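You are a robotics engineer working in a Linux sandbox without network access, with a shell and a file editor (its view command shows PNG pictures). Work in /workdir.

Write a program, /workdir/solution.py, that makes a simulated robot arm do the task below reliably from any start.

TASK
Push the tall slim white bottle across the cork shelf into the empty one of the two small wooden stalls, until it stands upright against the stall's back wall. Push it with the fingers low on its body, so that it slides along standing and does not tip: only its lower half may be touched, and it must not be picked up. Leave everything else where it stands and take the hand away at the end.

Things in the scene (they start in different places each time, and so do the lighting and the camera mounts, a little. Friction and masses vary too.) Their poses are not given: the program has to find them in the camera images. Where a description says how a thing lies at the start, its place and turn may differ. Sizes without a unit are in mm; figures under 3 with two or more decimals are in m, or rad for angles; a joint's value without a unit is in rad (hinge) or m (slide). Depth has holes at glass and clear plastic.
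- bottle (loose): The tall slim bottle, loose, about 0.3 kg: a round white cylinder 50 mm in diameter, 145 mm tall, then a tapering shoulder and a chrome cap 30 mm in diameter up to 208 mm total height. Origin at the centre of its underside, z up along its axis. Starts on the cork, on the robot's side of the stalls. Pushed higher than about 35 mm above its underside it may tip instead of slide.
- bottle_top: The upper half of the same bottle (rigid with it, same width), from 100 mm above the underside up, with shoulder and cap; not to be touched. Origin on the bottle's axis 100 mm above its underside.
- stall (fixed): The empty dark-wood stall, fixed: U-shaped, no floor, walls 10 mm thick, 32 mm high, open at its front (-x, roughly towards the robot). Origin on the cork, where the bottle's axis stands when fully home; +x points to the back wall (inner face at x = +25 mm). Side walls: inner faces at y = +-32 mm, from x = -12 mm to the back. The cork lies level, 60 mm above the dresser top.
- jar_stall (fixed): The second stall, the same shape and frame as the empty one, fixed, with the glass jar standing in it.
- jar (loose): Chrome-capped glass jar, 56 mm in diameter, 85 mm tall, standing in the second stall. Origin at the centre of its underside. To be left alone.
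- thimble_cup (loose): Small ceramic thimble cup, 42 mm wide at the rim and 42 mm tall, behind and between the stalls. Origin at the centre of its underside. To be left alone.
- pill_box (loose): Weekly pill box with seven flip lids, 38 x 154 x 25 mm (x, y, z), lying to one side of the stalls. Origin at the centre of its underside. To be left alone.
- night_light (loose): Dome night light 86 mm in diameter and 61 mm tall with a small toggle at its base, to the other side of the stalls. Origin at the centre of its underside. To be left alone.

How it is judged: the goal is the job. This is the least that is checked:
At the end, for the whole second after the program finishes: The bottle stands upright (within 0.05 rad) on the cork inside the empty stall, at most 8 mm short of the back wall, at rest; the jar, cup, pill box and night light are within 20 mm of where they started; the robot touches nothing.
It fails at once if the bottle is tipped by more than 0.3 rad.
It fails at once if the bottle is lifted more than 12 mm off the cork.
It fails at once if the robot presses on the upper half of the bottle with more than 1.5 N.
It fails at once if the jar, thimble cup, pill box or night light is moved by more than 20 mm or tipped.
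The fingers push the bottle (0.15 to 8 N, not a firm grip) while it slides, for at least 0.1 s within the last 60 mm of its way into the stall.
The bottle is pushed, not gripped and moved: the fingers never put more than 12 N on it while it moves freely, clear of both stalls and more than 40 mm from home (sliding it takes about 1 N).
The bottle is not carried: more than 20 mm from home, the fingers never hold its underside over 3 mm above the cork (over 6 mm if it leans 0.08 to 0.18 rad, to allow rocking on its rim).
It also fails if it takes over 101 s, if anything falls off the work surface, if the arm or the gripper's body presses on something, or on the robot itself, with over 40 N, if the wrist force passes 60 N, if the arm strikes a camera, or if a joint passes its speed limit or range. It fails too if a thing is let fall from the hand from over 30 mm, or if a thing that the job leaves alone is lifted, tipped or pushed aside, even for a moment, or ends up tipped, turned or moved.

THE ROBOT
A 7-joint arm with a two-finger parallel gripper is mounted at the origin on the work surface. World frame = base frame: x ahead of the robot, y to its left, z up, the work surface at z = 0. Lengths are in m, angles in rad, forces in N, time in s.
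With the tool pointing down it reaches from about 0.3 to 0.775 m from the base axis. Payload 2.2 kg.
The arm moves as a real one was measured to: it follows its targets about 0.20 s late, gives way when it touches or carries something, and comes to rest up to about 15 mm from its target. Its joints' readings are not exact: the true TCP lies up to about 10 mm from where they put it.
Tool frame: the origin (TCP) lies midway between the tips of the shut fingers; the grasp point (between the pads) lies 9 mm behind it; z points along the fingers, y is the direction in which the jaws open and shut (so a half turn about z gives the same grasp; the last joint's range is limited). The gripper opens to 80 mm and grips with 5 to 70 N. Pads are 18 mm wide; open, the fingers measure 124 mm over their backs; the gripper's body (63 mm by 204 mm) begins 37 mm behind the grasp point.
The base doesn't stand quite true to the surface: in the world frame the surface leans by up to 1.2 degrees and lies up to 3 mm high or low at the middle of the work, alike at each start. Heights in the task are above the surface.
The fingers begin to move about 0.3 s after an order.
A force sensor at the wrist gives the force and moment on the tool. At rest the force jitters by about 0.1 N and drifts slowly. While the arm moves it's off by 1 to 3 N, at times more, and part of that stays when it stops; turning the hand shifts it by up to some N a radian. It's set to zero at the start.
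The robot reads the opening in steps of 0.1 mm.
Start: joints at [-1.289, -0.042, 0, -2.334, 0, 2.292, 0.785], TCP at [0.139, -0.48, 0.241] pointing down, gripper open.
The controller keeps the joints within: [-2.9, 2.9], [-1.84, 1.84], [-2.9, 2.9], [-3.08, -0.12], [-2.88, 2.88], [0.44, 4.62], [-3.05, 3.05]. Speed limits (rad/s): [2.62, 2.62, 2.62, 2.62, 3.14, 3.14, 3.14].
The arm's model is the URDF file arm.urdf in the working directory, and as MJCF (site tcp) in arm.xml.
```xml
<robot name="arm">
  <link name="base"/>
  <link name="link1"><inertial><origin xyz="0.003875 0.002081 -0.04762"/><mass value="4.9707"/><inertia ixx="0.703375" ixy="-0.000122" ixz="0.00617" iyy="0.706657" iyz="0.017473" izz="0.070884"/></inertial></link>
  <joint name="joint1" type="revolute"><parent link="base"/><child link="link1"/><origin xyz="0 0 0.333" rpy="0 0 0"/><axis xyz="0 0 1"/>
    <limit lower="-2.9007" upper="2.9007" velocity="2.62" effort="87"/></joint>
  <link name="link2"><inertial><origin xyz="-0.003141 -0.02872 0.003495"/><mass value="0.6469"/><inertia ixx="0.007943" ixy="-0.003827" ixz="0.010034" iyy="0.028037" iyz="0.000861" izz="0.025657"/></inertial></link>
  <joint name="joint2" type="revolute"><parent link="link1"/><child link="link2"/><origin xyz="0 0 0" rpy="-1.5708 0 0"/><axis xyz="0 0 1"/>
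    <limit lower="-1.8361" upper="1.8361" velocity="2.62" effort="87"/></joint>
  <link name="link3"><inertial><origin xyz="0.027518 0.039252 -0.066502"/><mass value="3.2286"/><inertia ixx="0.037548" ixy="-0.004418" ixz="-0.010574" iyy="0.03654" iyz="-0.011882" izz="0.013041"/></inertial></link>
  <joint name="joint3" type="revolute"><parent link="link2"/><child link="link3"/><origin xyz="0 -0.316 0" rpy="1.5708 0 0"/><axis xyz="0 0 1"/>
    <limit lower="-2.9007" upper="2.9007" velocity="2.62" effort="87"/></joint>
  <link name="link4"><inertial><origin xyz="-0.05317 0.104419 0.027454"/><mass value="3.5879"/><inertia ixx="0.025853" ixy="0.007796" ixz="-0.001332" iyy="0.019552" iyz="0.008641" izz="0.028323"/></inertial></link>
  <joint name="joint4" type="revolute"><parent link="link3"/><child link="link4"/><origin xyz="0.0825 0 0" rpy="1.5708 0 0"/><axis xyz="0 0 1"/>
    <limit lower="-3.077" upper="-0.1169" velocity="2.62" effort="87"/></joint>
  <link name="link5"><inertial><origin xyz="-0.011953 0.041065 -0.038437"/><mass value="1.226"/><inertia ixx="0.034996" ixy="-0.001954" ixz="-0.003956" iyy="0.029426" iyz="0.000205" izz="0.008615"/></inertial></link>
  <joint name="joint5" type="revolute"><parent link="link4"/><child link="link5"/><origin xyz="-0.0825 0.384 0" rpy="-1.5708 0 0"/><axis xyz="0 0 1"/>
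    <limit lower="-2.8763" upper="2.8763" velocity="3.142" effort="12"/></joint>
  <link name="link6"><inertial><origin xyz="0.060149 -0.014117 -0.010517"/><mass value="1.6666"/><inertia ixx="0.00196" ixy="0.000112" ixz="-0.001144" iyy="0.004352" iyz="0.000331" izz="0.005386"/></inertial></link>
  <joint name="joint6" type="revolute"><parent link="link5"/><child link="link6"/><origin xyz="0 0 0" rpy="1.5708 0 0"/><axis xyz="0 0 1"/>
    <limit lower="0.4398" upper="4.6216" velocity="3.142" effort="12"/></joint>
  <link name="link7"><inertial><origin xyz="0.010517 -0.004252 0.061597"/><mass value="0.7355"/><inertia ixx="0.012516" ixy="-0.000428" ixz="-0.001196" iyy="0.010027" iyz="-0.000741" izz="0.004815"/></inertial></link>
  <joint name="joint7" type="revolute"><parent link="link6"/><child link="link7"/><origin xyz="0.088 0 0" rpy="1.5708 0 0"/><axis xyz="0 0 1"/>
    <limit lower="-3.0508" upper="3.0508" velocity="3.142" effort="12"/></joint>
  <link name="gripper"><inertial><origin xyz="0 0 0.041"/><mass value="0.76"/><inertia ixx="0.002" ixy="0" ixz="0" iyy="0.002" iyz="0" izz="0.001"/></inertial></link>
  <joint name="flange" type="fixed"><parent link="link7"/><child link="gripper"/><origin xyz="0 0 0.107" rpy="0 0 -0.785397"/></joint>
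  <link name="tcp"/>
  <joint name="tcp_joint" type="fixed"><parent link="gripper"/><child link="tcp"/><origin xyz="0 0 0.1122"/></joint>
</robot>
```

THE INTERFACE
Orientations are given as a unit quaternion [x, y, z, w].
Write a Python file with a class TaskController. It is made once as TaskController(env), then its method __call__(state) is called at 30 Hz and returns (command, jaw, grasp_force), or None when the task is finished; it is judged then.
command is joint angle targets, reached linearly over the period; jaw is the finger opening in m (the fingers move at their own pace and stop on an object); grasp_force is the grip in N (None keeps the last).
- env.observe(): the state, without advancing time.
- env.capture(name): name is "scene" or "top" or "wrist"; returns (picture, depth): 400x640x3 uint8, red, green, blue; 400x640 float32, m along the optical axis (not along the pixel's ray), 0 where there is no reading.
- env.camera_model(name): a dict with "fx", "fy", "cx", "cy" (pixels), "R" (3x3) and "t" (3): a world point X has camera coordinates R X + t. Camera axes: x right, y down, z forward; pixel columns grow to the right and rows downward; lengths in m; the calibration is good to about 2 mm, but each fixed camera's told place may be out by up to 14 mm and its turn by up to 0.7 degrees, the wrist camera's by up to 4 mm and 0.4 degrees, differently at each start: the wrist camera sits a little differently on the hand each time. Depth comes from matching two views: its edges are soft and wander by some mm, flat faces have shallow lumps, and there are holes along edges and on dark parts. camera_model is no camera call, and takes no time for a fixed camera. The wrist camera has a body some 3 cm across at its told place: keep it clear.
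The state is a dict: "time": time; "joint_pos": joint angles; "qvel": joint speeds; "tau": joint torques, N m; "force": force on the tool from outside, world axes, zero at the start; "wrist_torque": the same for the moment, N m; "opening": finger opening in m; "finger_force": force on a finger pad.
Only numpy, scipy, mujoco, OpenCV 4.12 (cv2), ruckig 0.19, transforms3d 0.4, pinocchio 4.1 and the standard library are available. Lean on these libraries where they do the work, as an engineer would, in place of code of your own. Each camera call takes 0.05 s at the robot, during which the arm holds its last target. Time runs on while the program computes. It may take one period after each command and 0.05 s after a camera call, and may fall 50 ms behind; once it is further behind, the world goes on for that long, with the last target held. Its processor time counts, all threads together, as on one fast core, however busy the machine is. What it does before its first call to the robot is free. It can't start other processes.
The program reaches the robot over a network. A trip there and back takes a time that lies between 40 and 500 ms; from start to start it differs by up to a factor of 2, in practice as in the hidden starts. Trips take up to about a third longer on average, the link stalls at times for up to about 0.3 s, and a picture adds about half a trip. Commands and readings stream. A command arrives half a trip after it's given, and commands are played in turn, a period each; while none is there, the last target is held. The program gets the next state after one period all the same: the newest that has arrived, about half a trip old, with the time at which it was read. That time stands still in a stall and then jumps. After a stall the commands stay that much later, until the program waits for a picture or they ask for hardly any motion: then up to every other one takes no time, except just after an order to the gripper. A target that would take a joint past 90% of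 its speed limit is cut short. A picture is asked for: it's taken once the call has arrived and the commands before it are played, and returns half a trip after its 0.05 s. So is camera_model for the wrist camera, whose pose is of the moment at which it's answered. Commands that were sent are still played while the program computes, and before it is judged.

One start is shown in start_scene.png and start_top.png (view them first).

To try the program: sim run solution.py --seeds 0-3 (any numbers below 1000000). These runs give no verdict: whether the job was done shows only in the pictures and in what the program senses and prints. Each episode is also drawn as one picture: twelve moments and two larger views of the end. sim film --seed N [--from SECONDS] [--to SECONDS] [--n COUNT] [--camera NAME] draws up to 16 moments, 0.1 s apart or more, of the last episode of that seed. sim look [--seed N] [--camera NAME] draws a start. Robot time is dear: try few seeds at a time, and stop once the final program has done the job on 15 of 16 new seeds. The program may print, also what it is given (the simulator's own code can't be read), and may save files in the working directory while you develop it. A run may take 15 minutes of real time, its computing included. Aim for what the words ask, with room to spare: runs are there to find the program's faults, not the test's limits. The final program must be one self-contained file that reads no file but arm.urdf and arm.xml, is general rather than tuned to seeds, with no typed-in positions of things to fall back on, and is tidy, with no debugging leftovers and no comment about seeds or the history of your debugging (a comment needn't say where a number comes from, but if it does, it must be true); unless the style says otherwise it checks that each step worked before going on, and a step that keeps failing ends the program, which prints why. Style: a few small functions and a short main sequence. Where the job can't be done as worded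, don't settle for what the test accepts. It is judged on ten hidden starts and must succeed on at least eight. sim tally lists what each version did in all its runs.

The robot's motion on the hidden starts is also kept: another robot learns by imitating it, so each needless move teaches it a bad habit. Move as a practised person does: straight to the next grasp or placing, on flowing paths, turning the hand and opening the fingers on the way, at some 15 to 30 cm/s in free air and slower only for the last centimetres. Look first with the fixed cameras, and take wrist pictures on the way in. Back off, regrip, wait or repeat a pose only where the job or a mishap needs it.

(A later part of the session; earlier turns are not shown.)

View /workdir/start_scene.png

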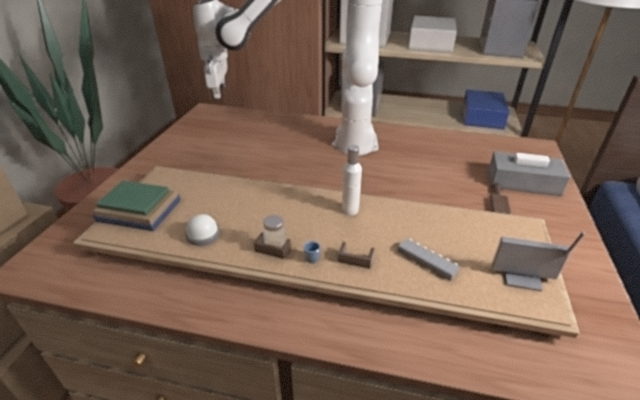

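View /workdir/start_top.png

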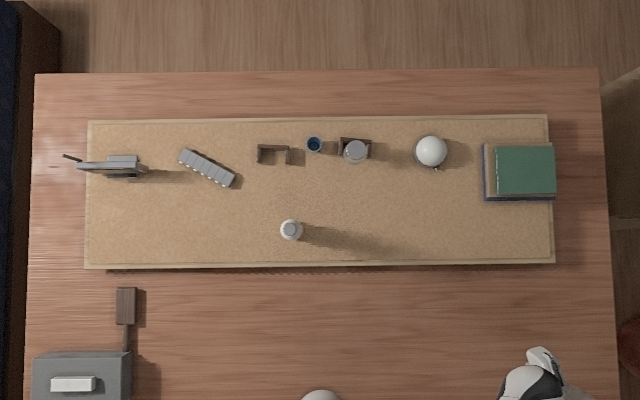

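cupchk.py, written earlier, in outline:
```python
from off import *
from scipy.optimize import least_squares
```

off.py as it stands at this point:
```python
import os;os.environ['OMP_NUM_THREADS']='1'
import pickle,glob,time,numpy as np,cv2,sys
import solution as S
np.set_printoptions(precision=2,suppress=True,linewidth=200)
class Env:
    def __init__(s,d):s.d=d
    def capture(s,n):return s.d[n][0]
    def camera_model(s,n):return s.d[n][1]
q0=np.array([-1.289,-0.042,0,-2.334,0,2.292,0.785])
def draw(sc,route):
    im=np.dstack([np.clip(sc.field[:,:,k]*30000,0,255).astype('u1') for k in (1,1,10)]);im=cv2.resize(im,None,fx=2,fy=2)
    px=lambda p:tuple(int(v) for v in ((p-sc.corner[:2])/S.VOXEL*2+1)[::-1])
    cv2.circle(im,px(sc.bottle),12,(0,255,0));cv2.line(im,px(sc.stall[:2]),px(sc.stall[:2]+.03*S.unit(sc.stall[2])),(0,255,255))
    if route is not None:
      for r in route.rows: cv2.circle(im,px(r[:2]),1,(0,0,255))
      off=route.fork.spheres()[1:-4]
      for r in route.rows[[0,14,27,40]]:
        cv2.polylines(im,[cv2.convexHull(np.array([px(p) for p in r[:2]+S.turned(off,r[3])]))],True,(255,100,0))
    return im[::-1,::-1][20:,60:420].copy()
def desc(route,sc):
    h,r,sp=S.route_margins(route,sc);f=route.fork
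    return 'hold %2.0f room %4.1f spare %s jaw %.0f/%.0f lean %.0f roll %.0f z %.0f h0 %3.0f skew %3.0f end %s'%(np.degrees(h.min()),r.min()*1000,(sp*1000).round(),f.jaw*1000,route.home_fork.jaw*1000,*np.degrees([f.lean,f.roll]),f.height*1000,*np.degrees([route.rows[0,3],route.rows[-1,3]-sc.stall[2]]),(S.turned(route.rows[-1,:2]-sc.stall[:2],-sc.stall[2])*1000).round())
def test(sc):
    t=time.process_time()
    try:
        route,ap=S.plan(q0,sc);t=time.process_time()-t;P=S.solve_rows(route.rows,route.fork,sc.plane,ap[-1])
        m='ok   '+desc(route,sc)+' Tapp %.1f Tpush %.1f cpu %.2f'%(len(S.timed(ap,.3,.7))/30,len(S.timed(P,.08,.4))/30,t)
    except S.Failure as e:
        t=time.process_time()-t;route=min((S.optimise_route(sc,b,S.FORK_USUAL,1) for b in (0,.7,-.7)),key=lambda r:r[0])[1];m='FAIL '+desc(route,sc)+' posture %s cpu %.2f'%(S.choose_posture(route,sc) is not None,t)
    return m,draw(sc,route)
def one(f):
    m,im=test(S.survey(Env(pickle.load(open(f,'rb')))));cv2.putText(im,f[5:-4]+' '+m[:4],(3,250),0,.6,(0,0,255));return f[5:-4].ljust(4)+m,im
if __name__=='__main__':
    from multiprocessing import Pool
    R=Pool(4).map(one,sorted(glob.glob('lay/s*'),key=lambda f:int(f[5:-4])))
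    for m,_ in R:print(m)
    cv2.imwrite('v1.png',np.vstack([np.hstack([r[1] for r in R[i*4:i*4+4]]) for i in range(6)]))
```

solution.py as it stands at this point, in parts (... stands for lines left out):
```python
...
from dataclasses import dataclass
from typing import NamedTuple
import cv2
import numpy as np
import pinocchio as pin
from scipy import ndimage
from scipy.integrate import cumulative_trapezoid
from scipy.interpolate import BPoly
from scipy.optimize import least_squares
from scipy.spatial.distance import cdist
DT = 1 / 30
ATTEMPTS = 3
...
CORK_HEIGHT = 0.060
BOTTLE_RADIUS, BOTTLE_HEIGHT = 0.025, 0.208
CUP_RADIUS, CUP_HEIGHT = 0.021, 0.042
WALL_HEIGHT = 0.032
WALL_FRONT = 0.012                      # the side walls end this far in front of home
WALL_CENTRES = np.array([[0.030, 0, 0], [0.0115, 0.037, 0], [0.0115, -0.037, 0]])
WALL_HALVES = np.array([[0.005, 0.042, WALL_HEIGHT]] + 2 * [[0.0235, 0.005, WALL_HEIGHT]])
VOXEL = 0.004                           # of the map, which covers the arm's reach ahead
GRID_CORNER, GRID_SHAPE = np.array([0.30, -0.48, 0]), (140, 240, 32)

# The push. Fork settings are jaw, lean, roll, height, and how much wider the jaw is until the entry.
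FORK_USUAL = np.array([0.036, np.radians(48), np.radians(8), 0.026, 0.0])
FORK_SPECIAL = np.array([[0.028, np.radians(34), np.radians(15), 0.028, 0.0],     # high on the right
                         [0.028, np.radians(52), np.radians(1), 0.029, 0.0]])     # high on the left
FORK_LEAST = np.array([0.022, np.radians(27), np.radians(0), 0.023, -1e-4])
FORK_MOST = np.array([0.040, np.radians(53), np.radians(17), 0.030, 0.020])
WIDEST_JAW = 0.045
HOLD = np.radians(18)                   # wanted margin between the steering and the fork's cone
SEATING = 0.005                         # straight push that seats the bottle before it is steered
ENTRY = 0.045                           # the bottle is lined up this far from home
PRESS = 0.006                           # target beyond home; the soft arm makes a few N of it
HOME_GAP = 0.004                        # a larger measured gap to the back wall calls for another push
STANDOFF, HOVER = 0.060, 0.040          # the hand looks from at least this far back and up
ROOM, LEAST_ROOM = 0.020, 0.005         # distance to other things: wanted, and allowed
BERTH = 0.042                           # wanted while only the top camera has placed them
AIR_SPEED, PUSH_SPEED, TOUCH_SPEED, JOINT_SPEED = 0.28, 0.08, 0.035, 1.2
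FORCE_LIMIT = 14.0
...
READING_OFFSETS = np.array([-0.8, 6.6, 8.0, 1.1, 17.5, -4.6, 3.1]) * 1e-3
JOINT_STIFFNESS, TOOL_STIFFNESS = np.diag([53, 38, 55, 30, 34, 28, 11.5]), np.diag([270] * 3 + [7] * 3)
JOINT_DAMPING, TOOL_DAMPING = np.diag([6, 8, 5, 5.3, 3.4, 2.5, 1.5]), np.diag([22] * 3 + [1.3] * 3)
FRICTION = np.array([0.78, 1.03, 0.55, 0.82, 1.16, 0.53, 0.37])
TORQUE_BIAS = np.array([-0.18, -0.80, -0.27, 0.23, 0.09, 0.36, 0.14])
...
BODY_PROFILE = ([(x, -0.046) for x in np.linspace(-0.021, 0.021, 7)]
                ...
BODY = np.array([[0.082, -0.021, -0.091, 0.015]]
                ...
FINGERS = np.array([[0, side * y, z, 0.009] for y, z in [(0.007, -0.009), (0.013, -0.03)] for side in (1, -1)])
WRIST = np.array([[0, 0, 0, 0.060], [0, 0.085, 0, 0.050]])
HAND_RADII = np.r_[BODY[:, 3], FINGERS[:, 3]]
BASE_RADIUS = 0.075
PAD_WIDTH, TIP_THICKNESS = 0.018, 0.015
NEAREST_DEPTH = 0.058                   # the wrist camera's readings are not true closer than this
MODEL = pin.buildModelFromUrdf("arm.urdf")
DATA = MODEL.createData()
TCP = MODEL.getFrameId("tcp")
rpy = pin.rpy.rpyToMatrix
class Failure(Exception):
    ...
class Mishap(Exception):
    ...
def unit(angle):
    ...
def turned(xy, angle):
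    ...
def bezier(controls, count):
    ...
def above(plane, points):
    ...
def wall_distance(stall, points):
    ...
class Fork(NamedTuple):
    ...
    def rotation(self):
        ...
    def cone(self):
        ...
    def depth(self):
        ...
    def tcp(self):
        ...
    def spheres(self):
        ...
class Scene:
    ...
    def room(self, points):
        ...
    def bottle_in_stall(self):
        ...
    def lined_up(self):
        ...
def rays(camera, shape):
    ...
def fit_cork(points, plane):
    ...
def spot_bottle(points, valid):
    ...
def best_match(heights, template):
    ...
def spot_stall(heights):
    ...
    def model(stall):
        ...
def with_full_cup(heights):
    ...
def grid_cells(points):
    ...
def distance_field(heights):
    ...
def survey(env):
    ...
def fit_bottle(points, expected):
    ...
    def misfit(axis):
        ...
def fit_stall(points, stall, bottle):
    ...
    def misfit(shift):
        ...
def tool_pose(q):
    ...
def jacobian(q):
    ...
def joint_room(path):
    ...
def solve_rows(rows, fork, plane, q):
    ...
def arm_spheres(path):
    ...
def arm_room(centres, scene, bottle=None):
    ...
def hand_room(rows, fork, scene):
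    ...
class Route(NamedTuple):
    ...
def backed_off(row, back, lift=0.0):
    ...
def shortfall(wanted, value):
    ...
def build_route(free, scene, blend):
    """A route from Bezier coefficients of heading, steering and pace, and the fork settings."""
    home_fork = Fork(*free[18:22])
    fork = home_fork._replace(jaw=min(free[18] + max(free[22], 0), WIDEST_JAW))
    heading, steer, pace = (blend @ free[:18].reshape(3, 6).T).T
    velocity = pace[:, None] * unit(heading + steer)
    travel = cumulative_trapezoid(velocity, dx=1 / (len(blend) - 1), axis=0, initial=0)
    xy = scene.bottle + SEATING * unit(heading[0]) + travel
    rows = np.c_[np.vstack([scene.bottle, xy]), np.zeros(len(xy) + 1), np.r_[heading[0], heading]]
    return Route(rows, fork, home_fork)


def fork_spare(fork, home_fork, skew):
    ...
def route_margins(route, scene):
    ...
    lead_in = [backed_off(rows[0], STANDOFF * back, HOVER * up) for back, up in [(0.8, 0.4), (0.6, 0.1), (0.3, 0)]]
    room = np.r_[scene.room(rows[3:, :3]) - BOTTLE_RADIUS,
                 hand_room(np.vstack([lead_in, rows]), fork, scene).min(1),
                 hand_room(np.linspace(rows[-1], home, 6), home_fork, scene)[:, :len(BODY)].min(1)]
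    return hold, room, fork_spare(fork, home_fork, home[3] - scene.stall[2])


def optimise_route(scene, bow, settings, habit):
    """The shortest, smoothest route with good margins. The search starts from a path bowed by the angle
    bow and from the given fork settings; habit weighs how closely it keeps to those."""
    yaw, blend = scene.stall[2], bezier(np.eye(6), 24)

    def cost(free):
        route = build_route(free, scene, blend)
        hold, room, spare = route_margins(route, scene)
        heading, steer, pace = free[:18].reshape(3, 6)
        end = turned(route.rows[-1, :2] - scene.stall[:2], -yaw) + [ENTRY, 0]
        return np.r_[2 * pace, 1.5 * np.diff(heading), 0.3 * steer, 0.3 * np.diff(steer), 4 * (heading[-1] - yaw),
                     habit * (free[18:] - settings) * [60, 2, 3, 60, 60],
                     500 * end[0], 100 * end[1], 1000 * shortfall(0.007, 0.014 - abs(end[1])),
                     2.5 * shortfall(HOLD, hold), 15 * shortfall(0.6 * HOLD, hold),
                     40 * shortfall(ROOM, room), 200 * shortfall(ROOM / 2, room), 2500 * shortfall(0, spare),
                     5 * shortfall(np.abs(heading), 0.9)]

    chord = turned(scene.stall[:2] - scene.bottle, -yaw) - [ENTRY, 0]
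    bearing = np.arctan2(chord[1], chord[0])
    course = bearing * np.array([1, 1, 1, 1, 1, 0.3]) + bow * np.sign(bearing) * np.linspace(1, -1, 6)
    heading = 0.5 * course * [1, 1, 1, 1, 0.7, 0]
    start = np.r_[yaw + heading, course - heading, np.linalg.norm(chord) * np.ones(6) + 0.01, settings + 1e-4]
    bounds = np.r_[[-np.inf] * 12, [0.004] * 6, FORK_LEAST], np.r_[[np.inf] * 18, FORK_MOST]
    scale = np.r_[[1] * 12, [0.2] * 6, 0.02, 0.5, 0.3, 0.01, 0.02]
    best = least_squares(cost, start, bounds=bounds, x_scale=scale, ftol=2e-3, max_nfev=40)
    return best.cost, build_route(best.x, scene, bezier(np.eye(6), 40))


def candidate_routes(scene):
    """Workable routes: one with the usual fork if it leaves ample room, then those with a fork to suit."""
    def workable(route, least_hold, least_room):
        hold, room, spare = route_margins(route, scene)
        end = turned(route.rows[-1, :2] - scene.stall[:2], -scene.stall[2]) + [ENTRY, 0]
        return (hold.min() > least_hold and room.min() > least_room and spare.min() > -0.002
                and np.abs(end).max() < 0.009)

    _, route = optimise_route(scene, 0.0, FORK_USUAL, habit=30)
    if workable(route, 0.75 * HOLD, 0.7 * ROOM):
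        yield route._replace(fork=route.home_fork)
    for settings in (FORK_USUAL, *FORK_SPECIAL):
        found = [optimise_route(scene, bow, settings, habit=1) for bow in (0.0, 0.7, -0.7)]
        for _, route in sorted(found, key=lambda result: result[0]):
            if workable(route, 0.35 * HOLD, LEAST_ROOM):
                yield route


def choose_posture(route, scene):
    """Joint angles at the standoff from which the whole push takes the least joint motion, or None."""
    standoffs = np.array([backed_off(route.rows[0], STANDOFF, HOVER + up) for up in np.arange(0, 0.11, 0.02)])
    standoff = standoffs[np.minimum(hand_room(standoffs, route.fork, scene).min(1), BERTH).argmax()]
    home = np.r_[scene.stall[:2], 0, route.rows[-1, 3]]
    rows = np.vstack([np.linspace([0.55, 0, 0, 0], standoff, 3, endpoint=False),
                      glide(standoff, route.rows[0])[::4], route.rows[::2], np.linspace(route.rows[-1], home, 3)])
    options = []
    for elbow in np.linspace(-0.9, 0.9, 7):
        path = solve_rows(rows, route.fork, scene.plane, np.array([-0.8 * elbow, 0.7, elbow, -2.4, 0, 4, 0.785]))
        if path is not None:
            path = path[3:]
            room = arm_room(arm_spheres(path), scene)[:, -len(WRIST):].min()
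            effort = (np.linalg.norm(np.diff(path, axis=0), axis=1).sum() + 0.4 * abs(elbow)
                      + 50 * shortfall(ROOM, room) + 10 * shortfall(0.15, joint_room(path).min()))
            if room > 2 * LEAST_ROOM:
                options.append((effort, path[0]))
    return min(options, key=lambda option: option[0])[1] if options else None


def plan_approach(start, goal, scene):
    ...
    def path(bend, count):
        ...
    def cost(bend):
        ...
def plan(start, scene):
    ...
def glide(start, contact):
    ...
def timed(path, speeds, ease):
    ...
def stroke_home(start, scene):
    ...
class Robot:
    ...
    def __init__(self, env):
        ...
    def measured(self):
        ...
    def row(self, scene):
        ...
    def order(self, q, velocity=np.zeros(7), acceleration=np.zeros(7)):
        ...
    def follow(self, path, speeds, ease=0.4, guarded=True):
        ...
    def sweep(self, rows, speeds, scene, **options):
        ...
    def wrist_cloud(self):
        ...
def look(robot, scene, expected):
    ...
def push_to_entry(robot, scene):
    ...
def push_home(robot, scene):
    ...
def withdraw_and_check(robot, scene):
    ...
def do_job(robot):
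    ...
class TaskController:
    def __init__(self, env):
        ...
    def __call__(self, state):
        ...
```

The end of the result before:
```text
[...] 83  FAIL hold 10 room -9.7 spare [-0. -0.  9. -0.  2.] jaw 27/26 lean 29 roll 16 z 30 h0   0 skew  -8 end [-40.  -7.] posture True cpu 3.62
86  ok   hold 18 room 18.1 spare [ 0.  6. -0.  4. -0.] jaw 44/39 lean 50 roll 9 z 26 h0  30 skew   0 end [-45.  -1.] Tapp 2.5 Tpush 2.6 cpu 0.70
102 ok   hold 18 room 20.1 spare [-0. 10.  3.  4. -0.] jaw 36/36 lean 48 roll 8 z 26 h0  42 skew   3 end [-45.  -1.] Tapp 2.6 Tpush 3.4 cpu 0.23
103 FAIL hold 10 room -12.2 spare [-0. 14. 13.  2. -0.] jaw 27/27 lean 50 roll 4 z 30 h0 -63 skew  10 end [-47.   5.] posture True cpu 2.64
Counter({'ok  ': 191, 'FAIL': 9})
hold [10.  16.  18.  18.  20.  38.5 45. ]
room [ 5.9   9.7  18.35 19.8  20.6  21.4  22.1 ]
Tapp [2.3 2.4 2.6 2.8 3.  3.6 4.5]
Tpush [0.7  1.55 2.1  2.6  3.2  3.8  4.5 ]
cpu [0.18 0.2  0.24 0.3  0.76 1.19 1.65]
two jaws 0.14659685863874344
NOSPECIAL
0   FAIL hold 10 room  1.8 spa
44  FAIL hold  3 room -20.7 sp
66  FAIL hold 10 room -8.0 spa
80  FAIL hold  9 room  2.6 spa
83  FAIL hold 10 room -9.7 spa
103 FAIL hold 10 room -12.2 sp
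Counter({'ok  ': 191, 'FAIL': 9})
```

```bash
cd /workdir; python - <<'E'
s=open('solution.py').read()
def R(a,b):
    global s
    assert a in s,a
    s=s.replace(a,b)
a=s.index("FORK_SPECIAL = ");b=s.index("FORK_LEAST = ");s=s[:a]+s[b:]
R("def optimise_route(scene, bow, settings, habit):","def optimise_route(scene, bow, habit):")
R("bow and from the given fork settings; habit weighs how closely it keeps to those.","bow; habit weighs how closely it keeps to the usual fork.")
R("free[18:] - settings","free[18:] - FORK_USUAL");R("settings + 1e-4]","FORK_USUAL]")
R("FORK_LEAST = np.array([0.022, np.radians(27), np.radians(0), 0.023, -1e-4])","FORK_LEAST = np.array([0.022, np.radians(27), np.radians(0), 0.023, -0.001])")
R("scene, 0.0, FORK_USUAL, habit=30","scene, bow=0.0, habit=30")
a=s.index("    for settings in (FORK_USUAL");b=s.index("def choose_posture")
s=s[:a]+'''    found = [optimise_route(scene, bow, habit=1) for bow in (0.0, 0.7, -0.7)]
    for _, route in sorted(found, key=lambda result: result[0]):
        if workable(route, 0.35 * HOLD, LEAST_ROOM):
            yield route


'''+s[b:]
R("-0.001])\nFORK_MOST","0.0])\nFORK_MOST");R("FORK_USUAL]\n    bounds","FORK_USUAL + 1e-4]\n    bounds");R("free[18] + max(free[22], 0)","free[18] + free[22]")
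open('solution.py','w').write(s)
E
sed -i 's/sc,b,S.FORK_USUAL,1/sc,b,1/' off.py; awk 'length>120' solution.py; python off.py | cut -c1-30 | tr '\n' ';'; echo; python synth.py 200 | head -3; mv data/run_* old/; cat solution.py devtail.py > dev.py; sim run dev.py --seeds 72,75 | grep -v drawn; sed -i '$d' cupchk.py; python -c "
from cupchk import *
for f in sorted(glob.glob('data/run*')):run(f)"
```

```text
0   FAIL hold 10 room  1.8 spa;1   ok   hold 14 room 13.6 spa;2   ok   hold 17 room 11.0 spa;3   ok   hold 18 room 21.3 spa;12  ok   hold 36 room 14.4 spa;14  ok   hold 14 room 15.8 spa;18  ok   hold 18 room 19.1 spa;21  ok   hold 14 room 13.7 spa;22  ok   hold 18 room 10.4 spa;24  ok   hold 18 room 16.3 spa;32  ok   hold 17 room 18.4 spa;44  FAIL hold  7 room -30.4 sp;56  ok   hold 17 room 18.8 spa;58  ok   hold  8 room  5.9 spa;66  FAIL hold 12 room -8.0 spa;68  ok   hold 18 room  9.9 spa;72  ok   hold 25 room  9.4 spa;73  ok   hold 10 room  8.0 spa;75  ok   hold 14 room 10.5 spa;80  FAIL hold  9 room  2.6 spa;83  FAIL hold 10 room -9.7 spa;86  ok   hold 18 room 18.1 spa;102 ok   hold 18 room 20.1 spa;103 FAIL hold 10 room -12.1 sp;
Counter({'ok  ': 191, 'FAIL': 9})
hold [10. 16. 18. 18. 19. 38. 45.]
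room [ 5.9   9.7  18.35 19.8  20.6  21.4  22.1 ]
seed 72: ran (12.87 s, 1.11 s of it while the program computed)
  peaks (forces smoothed over 0.04 s; joint_speed as a share of its limit): {'wrist_N': 6.54, 'joint_speed': 0.29}
  printed:
    plan hold 19 room  9.4 jaw 29/29 lean 51 roll 3 z 29 h0  -9 skew   8 j3 -0.1
    look t=4.9 dbottle [-8.5  0. ] dz -7.7 vs hand [51.2 -1.1] lift 46.5 track [ 0.4 -0.3 -1.2] open 28.9 lean 0.003
    look t=7.5 dbottle [-1.7 -2.1] dz -0.6 vs hand [-1.  -0.2] lift 0.1 track [-0.7 -1.9 -0.4] open 28.9 lean 0.002
       dstall [0.1 0.7] in [-46.4  -2.7]
    look t=11.1 dbottle [-6.2 -1.3] dz 0.0 vs hand [70.8  0.8] lift 60.0 track [ 1.  -1.9  0. ] open 28.9 lean 0.002
       dstall [ 0.  -0.1] in [-0.1 -2.1]
    The bottle is 0.1 mm short of the back wall, -2.1 mm off centre, and leans 0.002 rad.
    Done.
    data/run_1799221215.055.pkl caps 5
seed 75: ran (14.27 s, 1.23 s of it while the program computed)
  peaks (forces smoothed over 0.04 s; joint_speed as a share of its limit): {'wrist_N': 3.67, 'joint_speed': 0.38}
  printed:
    plan hold 15 room 11.4 jaw 39/36 lean 40 roll 14 z 28 h0  55 skew  -4 j3 -0.7
    look t=4.6 dbottle [ 8.3 -1.2] dz 12.7 vs hand [64.1 -5.8] lift 28.6 track [ 1.3 -1.3  1.3] open 38.8 lean 0.003
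    look t=9.0 dbottle [-4.2 -0.3] dz 0.9 vs hand [-3.7  0.6] lift -0.7 track [-0.5 -0.8  0.2] open 38.8 lean 0.004
       dstall [1.8 4.7] in [-51.6   0.3]
    look t=12.6 dbottle [-5.4 -1.8] dz 1.2 vs hand [71.2 -0.2] lift 59.6 track [ 1.3 -0.9  0.8] open 38.8 lean 0.003
       dstall [1.1 0.5] in [-0.7 -1.6]
    The bottle is 0.7 mm short of the back wall, -1.6 mm off centre, and leans 0.003 rad.
    Done.
    data/run_1799221215.764.pkl caps 5
2 run
map cup [639.54  20.03]
 wrist cup [633.58  19.5   18.9 ] top 41.69910464735175
 wrist cup [633.51  18.39  18.91] top 42.13102102740458
 wrist cup [633.84  18.36  18.87] top 42.05604852157784
 closest (np.float64(6.32396078033811), 7.1, array([  0.39, -96.93, -39.68]))
map cup [604.33  -9.18]
 unseen
 wrist cup [620.89  -5.81  32.87] top 42.53235249954986
 wrist cup [606.32  -4.95  18.86] top 41.59348639409268
 closest (np.float64(11.013240481617878), 9.266666666666667, array([-27.39,  50.53, -37.03]))
```

```bash
cd /workdir; sim run solution.py --seeds 2000-2007 | grep -v drawn
```

```bash
cd /workdir; sim run solution.py --seeds 2008-2015 | grep -v drawn; ls pics | grep _20
```

```text
seed 2000: ran (14.87 s, 0.61 s of it while the program computed)
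  peaks (forces smoothed over 0.04 s; joint_speed as a share of its limit): {'wrist_N': 5.08, 'joint_speed': 0.39}
  printed:
    The bottle is -0.2 mm short of the back wall, 0.7 mm off centre, and leans 0.003 rad.
    Done.
seed 2001: ran (3.63 s, 1.88 s of it while the program computed)
  peaks (forces smoothed over 0.04 s; joint_speed as a share of its limit): {'wrist_N': 0.04, 'joint_speed': 0.0}
  printed:
    Giving up: found no way to the stall that keeps the bottle and the hand clear of the other things.
seed 2002: ran (14.39 s, 0.75 s of it while the program computed)
  peaks (forces smoothed over 0.04 s; joint_speed as a share of its limit): {'wrist_N': 7.68, 'joint_speed': 0.38}
  printed:
    The bottle is -0.6 mm short of the back wall, 0.9 mm off centre, and leans 0.004 rad.
    Done.
seed 2003: ran (15.15 s, 1.14 s of it while the program computed)
  peaks (forces smoothed over 0.04 s; joint_speed as a share of its limit): {'wrist_N': 6.62, 'joint_speed': 0.39}
  printed:
    The bottle is -0.2 mm short of the back wall, 0.4 mm off centre, and leans 0.003 rad.
    Done.
seed 2004: ran (13.03 s, 0.6 s of it while the program computed)
  peaks (forces smoothed over 0.04 s; joint_speed as a share of its limit): {'wrist_N': 7.95, 'joint_speed': 0.33}
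  printed:
    The bottle is 0.1 mm short of the back wall, 0.6 mm off centre, and leans 0.002 rad.
    Done.
seed 2005: ran (12.36 s, 0.41 s of it while the program computed)
  peaks (forces smoothed over 0.04 s; joint_speed as a share of its limit): {'wrist_N': 7.86, 'joint_speed': 0.37}
  printed:
    The bottle is -0.3 mm short of the back wall, -3.2 mm off centre, and leans 0.002 rad.
    Done.
seed 2006: ran (12.41 s, 0.47 s of it while the program computed)
  peaks (forces smoothed over 0.04 s; joint_speed as a share of its limit): {'wrist_N': 3.08, 'joint_speed': 0.3}
  printed:
    The bottle is -0.2 mm short of the back wall, 0.8 mm off centre, and leans 0.002 rad.
    Done.
seed 2007: ran (14.33 s, 0.52 s of it while the program computed)
  peaks (forces smoothed over 0.04 s; joint_speed as a share of its limit): {'wrist_N': 5.32, 'joint_speed': 0.34}
  printed:
    The bottle is 0.1 mm short of the back wall, -3.5 mm off centre, and leans 0.002 rad.
    Done.
8 run
```

```text
seed 2008: ran (14.26 s, 0.63 s of it while the program computed)
  peaks (forces smoothed over 0.04 s; joint_speed as a share of its limit): {'wrist_N': 2.08, 'joint_speed': 0.38}
  printed:
    The bottle is 0.1 mm short of the back wall, -0.6 mm off centre, and leans 0.001 rad.
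    Done.
seed 2009: ran (12.63 s, 0.47 s of it while the program computed)
  peaks (forces smoothed over 0.04 s; joint_speed as a share of its limit): {'wrist_N': 3.83, 'joint_speed': 0.39}
  printed:
    The bottle is -0.1 mm short of the back wall, -2.6 mm off centre, and leans 0.002 rad.
    Done.
seed 2010: ran (11.79 s, 0.5 s of it while the program computed)
  peaks (forces smoothed over 0.04 s; joint_speed as a share of its limit): {'wrist_N': 5.14, 'joint_speed': 0.31}
  printed:
    The bottle is -1.0 mm short of the back wall, -1.0 mm off centre, and leans 0.002 rad.
    Done.
seed 2011: ran (12.01 s, 0.48 s of it while the program computed)
  peaks (forces smoothed over 0.04 s; joint_speed as a share of its limit): {'wrist_N': 8.52, 'joint_speed': 0.35}
  printed:
    The bottle is -0.0 mm short of the back wall, -1.8 mm off centre, and leans 0.002 rad.
    Done.
seed 2012: ran (12.57 s, 0.39 s of it while the program computed)
  peaks (forces smoothed over 0.04 s; joint_speed as a share of its limit): {'wrist_N': 3.09, 'joint_speed': 0.38}
  printed:
    The bottle is -0.0 mm short of the back wall, -1.3 mm off centre, and leans 0.002 rad.
    Done.
seed 2013: ran (13.16 s, 0.44 s of it while the program computed)
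  peaks (forces smoothed over 0.04 s; joint_speed as a share of its limit): {'wrist_N': 8.84, 'joint_speed': 0.37}
  printed:
    The bottle is 0.4 mm short of the back wall, -1.1 mm off centre, and leans 0.002 rad.
    Done.
seed 2014: ran (14.43 s, 1.12 s of it while the program computed)
  peaks (forces smoothed over 0.04 s; joint_speed as a share of its limit): {'wrist_N': 10.05, 'joint_speed': 0.38}
  printed:
    The bottle is 0.4 mm short of the back wall, -3.0 mm off centre, and leans 0.001 rad.
    Done.
seed 2015: ran (13.37 s, 0.6 s of it while the program computed)
  peaks (forces smoothed over 0.04 s; joint_speed as a share of its limit): {'wrist_N': 2.73, 'joint_speed': 0.32}
  printed:
    The bottle is 0.3 mm short of the back wall, 1.1 mm off centre, and leans 0.003 rad.
    Done.
8 run
film_20_21.png
film_20_86.png
film_52_2000.png
film_52_2002.png
film_52_2003.png
film_52_2004.png
film_52_2005.png
film_52_2006.png
film_52_2007.png
film_60_2008.png
film_60_2009.png
film_60_2010.png
film_60_2011.png
film_60_2012.png
film_60_2013.png
film_60_2014.png
film_60_2015.png
```

```bash
cd /workdir; for s in $(seq 2000 2015); do echo $s $(sim look --seed $s --camera top | sed 's/picture: //'); done > looks.txt; python - <<'E'
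import cv2,numpy as np,glob
ims=[]
for l in open('looks.txt'):
    s,f=l.split();a=cv2.imread(f);g=glob.glob(f'pics/film_*_{s}.png')
    if g:
        F=cv2.imread(g[0]);b=cv2.resize(F[675:,600:],(640,480),interpolation=cv2.INTER_AREA)
        # the film's panel has another framing: register it on the static shelf
        sift=cv2.SIFT_create(contrastThreshold=.01);k1,d1=sift.detectAndCompute(a,None);k2,d2=sift.detectAndCompute(b,None)
        m=[x for x,y in cv2.BFMatcher().knnMatch(d2,d1,k=2) if x.distance<.8*y.distance]
        H,_=cv2.findHomography(np.float32([k2[x.queryIdx].pt for x in m]),np.float32([k1[x.trainIdx].pt for x in m]),cv2.RANSAC,1.5);b=cv2.warpPerspective(b,H,(640,400))
    else:b=a
    o=np.dstack([cv2.cvtColor(x,cv2.COLOR_BGR2GRAY) for x in (b,b,a)])
    t=np.hstack([b[105:265,140:520],o[105:265,140:520]]);cv2.putText(t,s,(3,150),0,.6,(0,0,0),2);ims.append(t)
cv2.imwrite('v1.png',np.vstack([np.hstack(ims[i:i+2]) for i in range(0,16,2)]))
E
sim tally | tail -15
```

View /workdir/v1.png

View /workdir/pics/film_60_2014.png

```text
version 1, cap.py: 6 runs, on seeds 0-5; peak wrist force 0 N, highest fall 0 mm, largest shift of a thing to be left alone 0 mm
version 2, ident.py: 2 runs, on seeds 0-1; peak wrist force 1 N, highest fall 0 mm, largest shift of a thing to be left alone 0 mm
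version 3, dev.py: 2 runs, on seeds 3-4; peak wrist force 2 N, highest fall 0 mm, largest shift of a thing to be left alone 0 mm
version 4, dev.py: 4 runs, on seeds 1-2,12,24; peak wrist force 8 N, highest fall 0 mm, largest shift of a thing to be left alone 0 mm
version 5, dev.py: 6 runs, on seeds 14,21,56,58,73,86; peak wrist force 8 N, highest fall 0 mm, largest shift of a thing to be left alone 0 mm
version 6, cap2.py: 12 runs, on seeds 18,22,32,44,66,68,72,75,80,83,102-103; peak wrist force 0 N, highest fall 0 mm, largest shift of a thing to be left alone 0 mm
version 7, dev.py: 6 runs, on seeds 14,56,58,68,73,75; peak wrist force 9 N, highest fall 0 mm, largest shift of a thing to be left alone 0 mm
version 8, dev2.py: 1 runs, on seeds 5; peak wrist force 9 N, highest fall 0 mm, largest shift of a thing to be left alone 0 mm
version 9, dev.py: 3 runs, on seeds 1,22,72; peak wrist force 6 N, highest fall 0 mm, largest shift of a thing to be left alone 2 mm
version 10, dev.py: 2 runs, on seeds 72,75; peak wrist force 6 N, highest fall 0 mm, largest shift of a thing to be left alone 0 mm
version 11, solution.py as it stands: 16 runs, on seeds 2000-2015; peak wrist force 10 N, highest fall 0 mm, largest shift of a thing to be left alone 0 mm
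```

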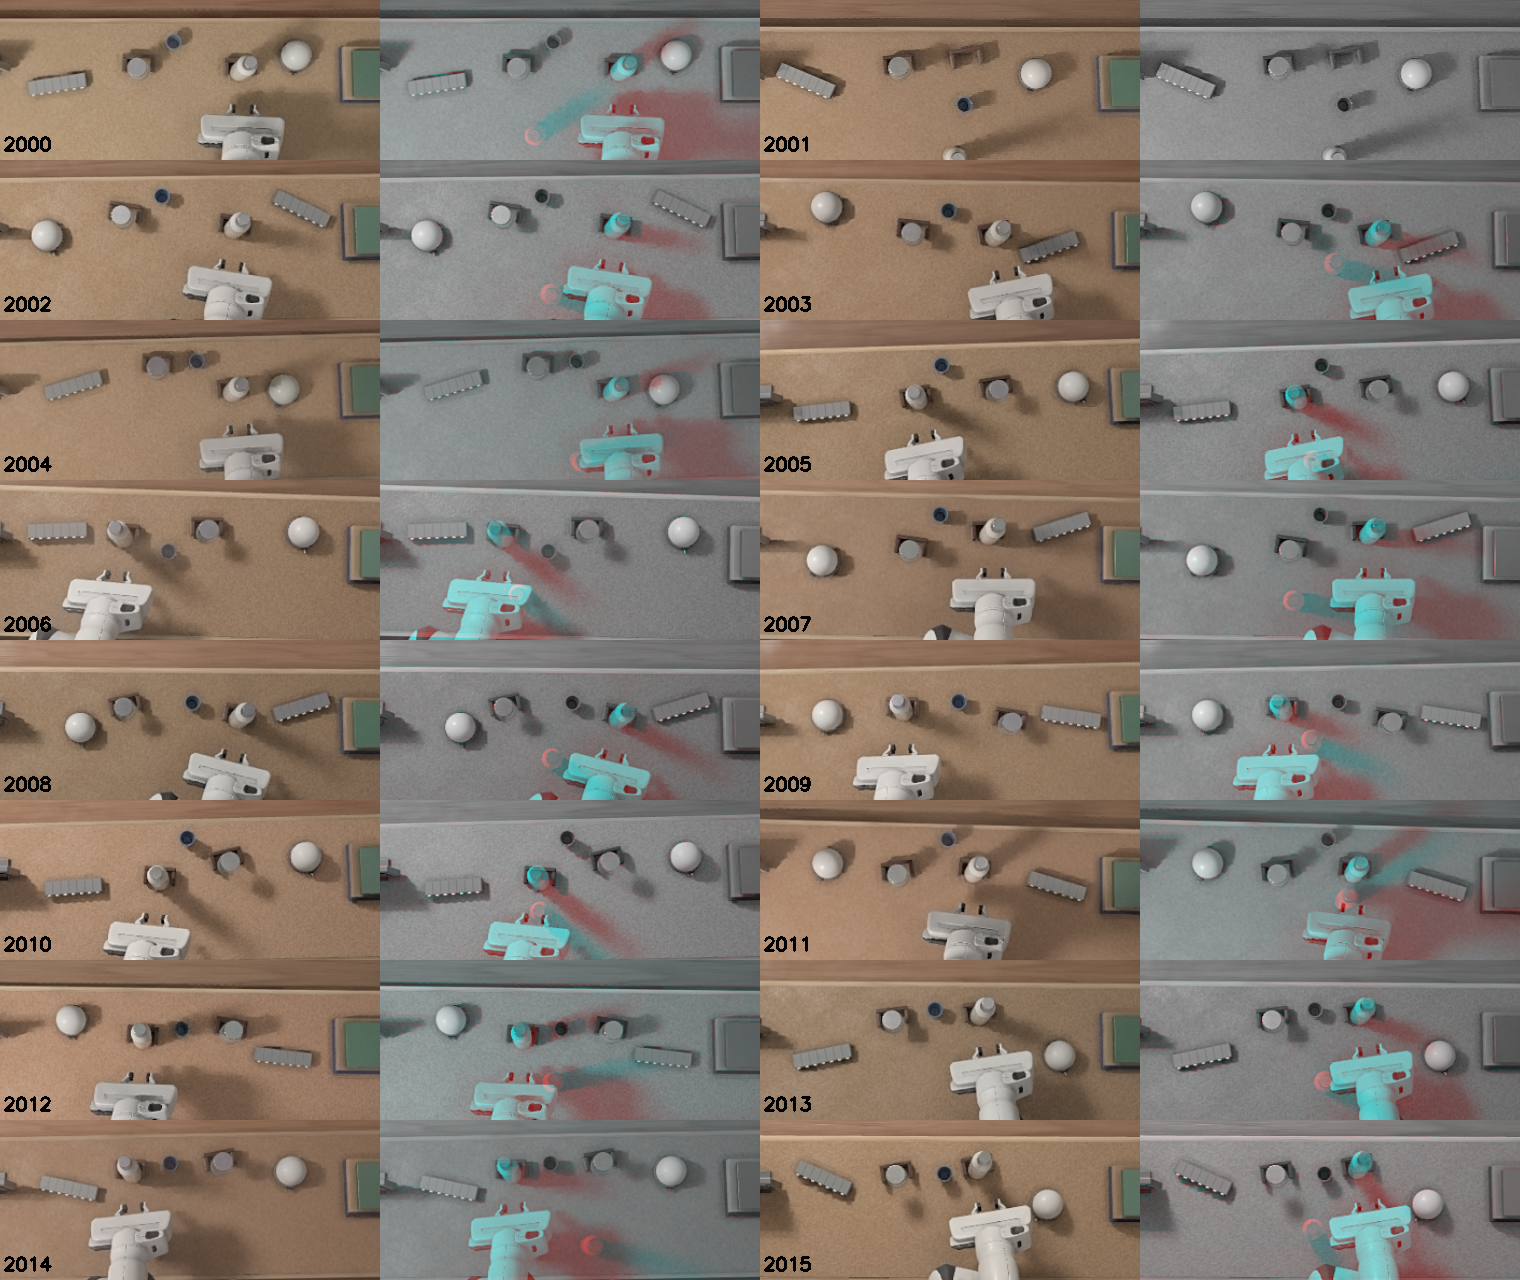

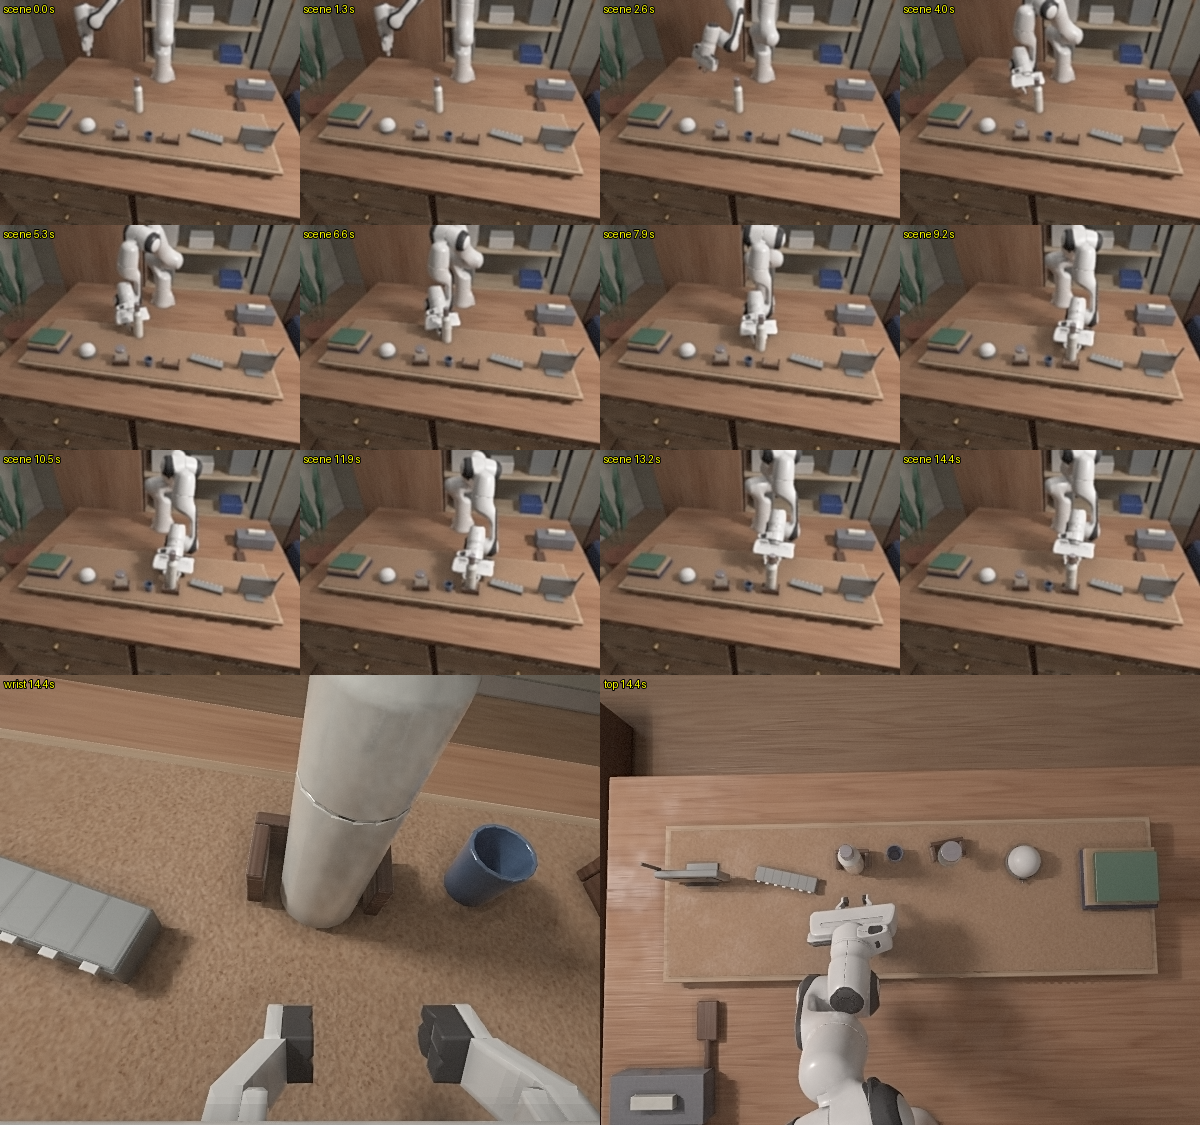

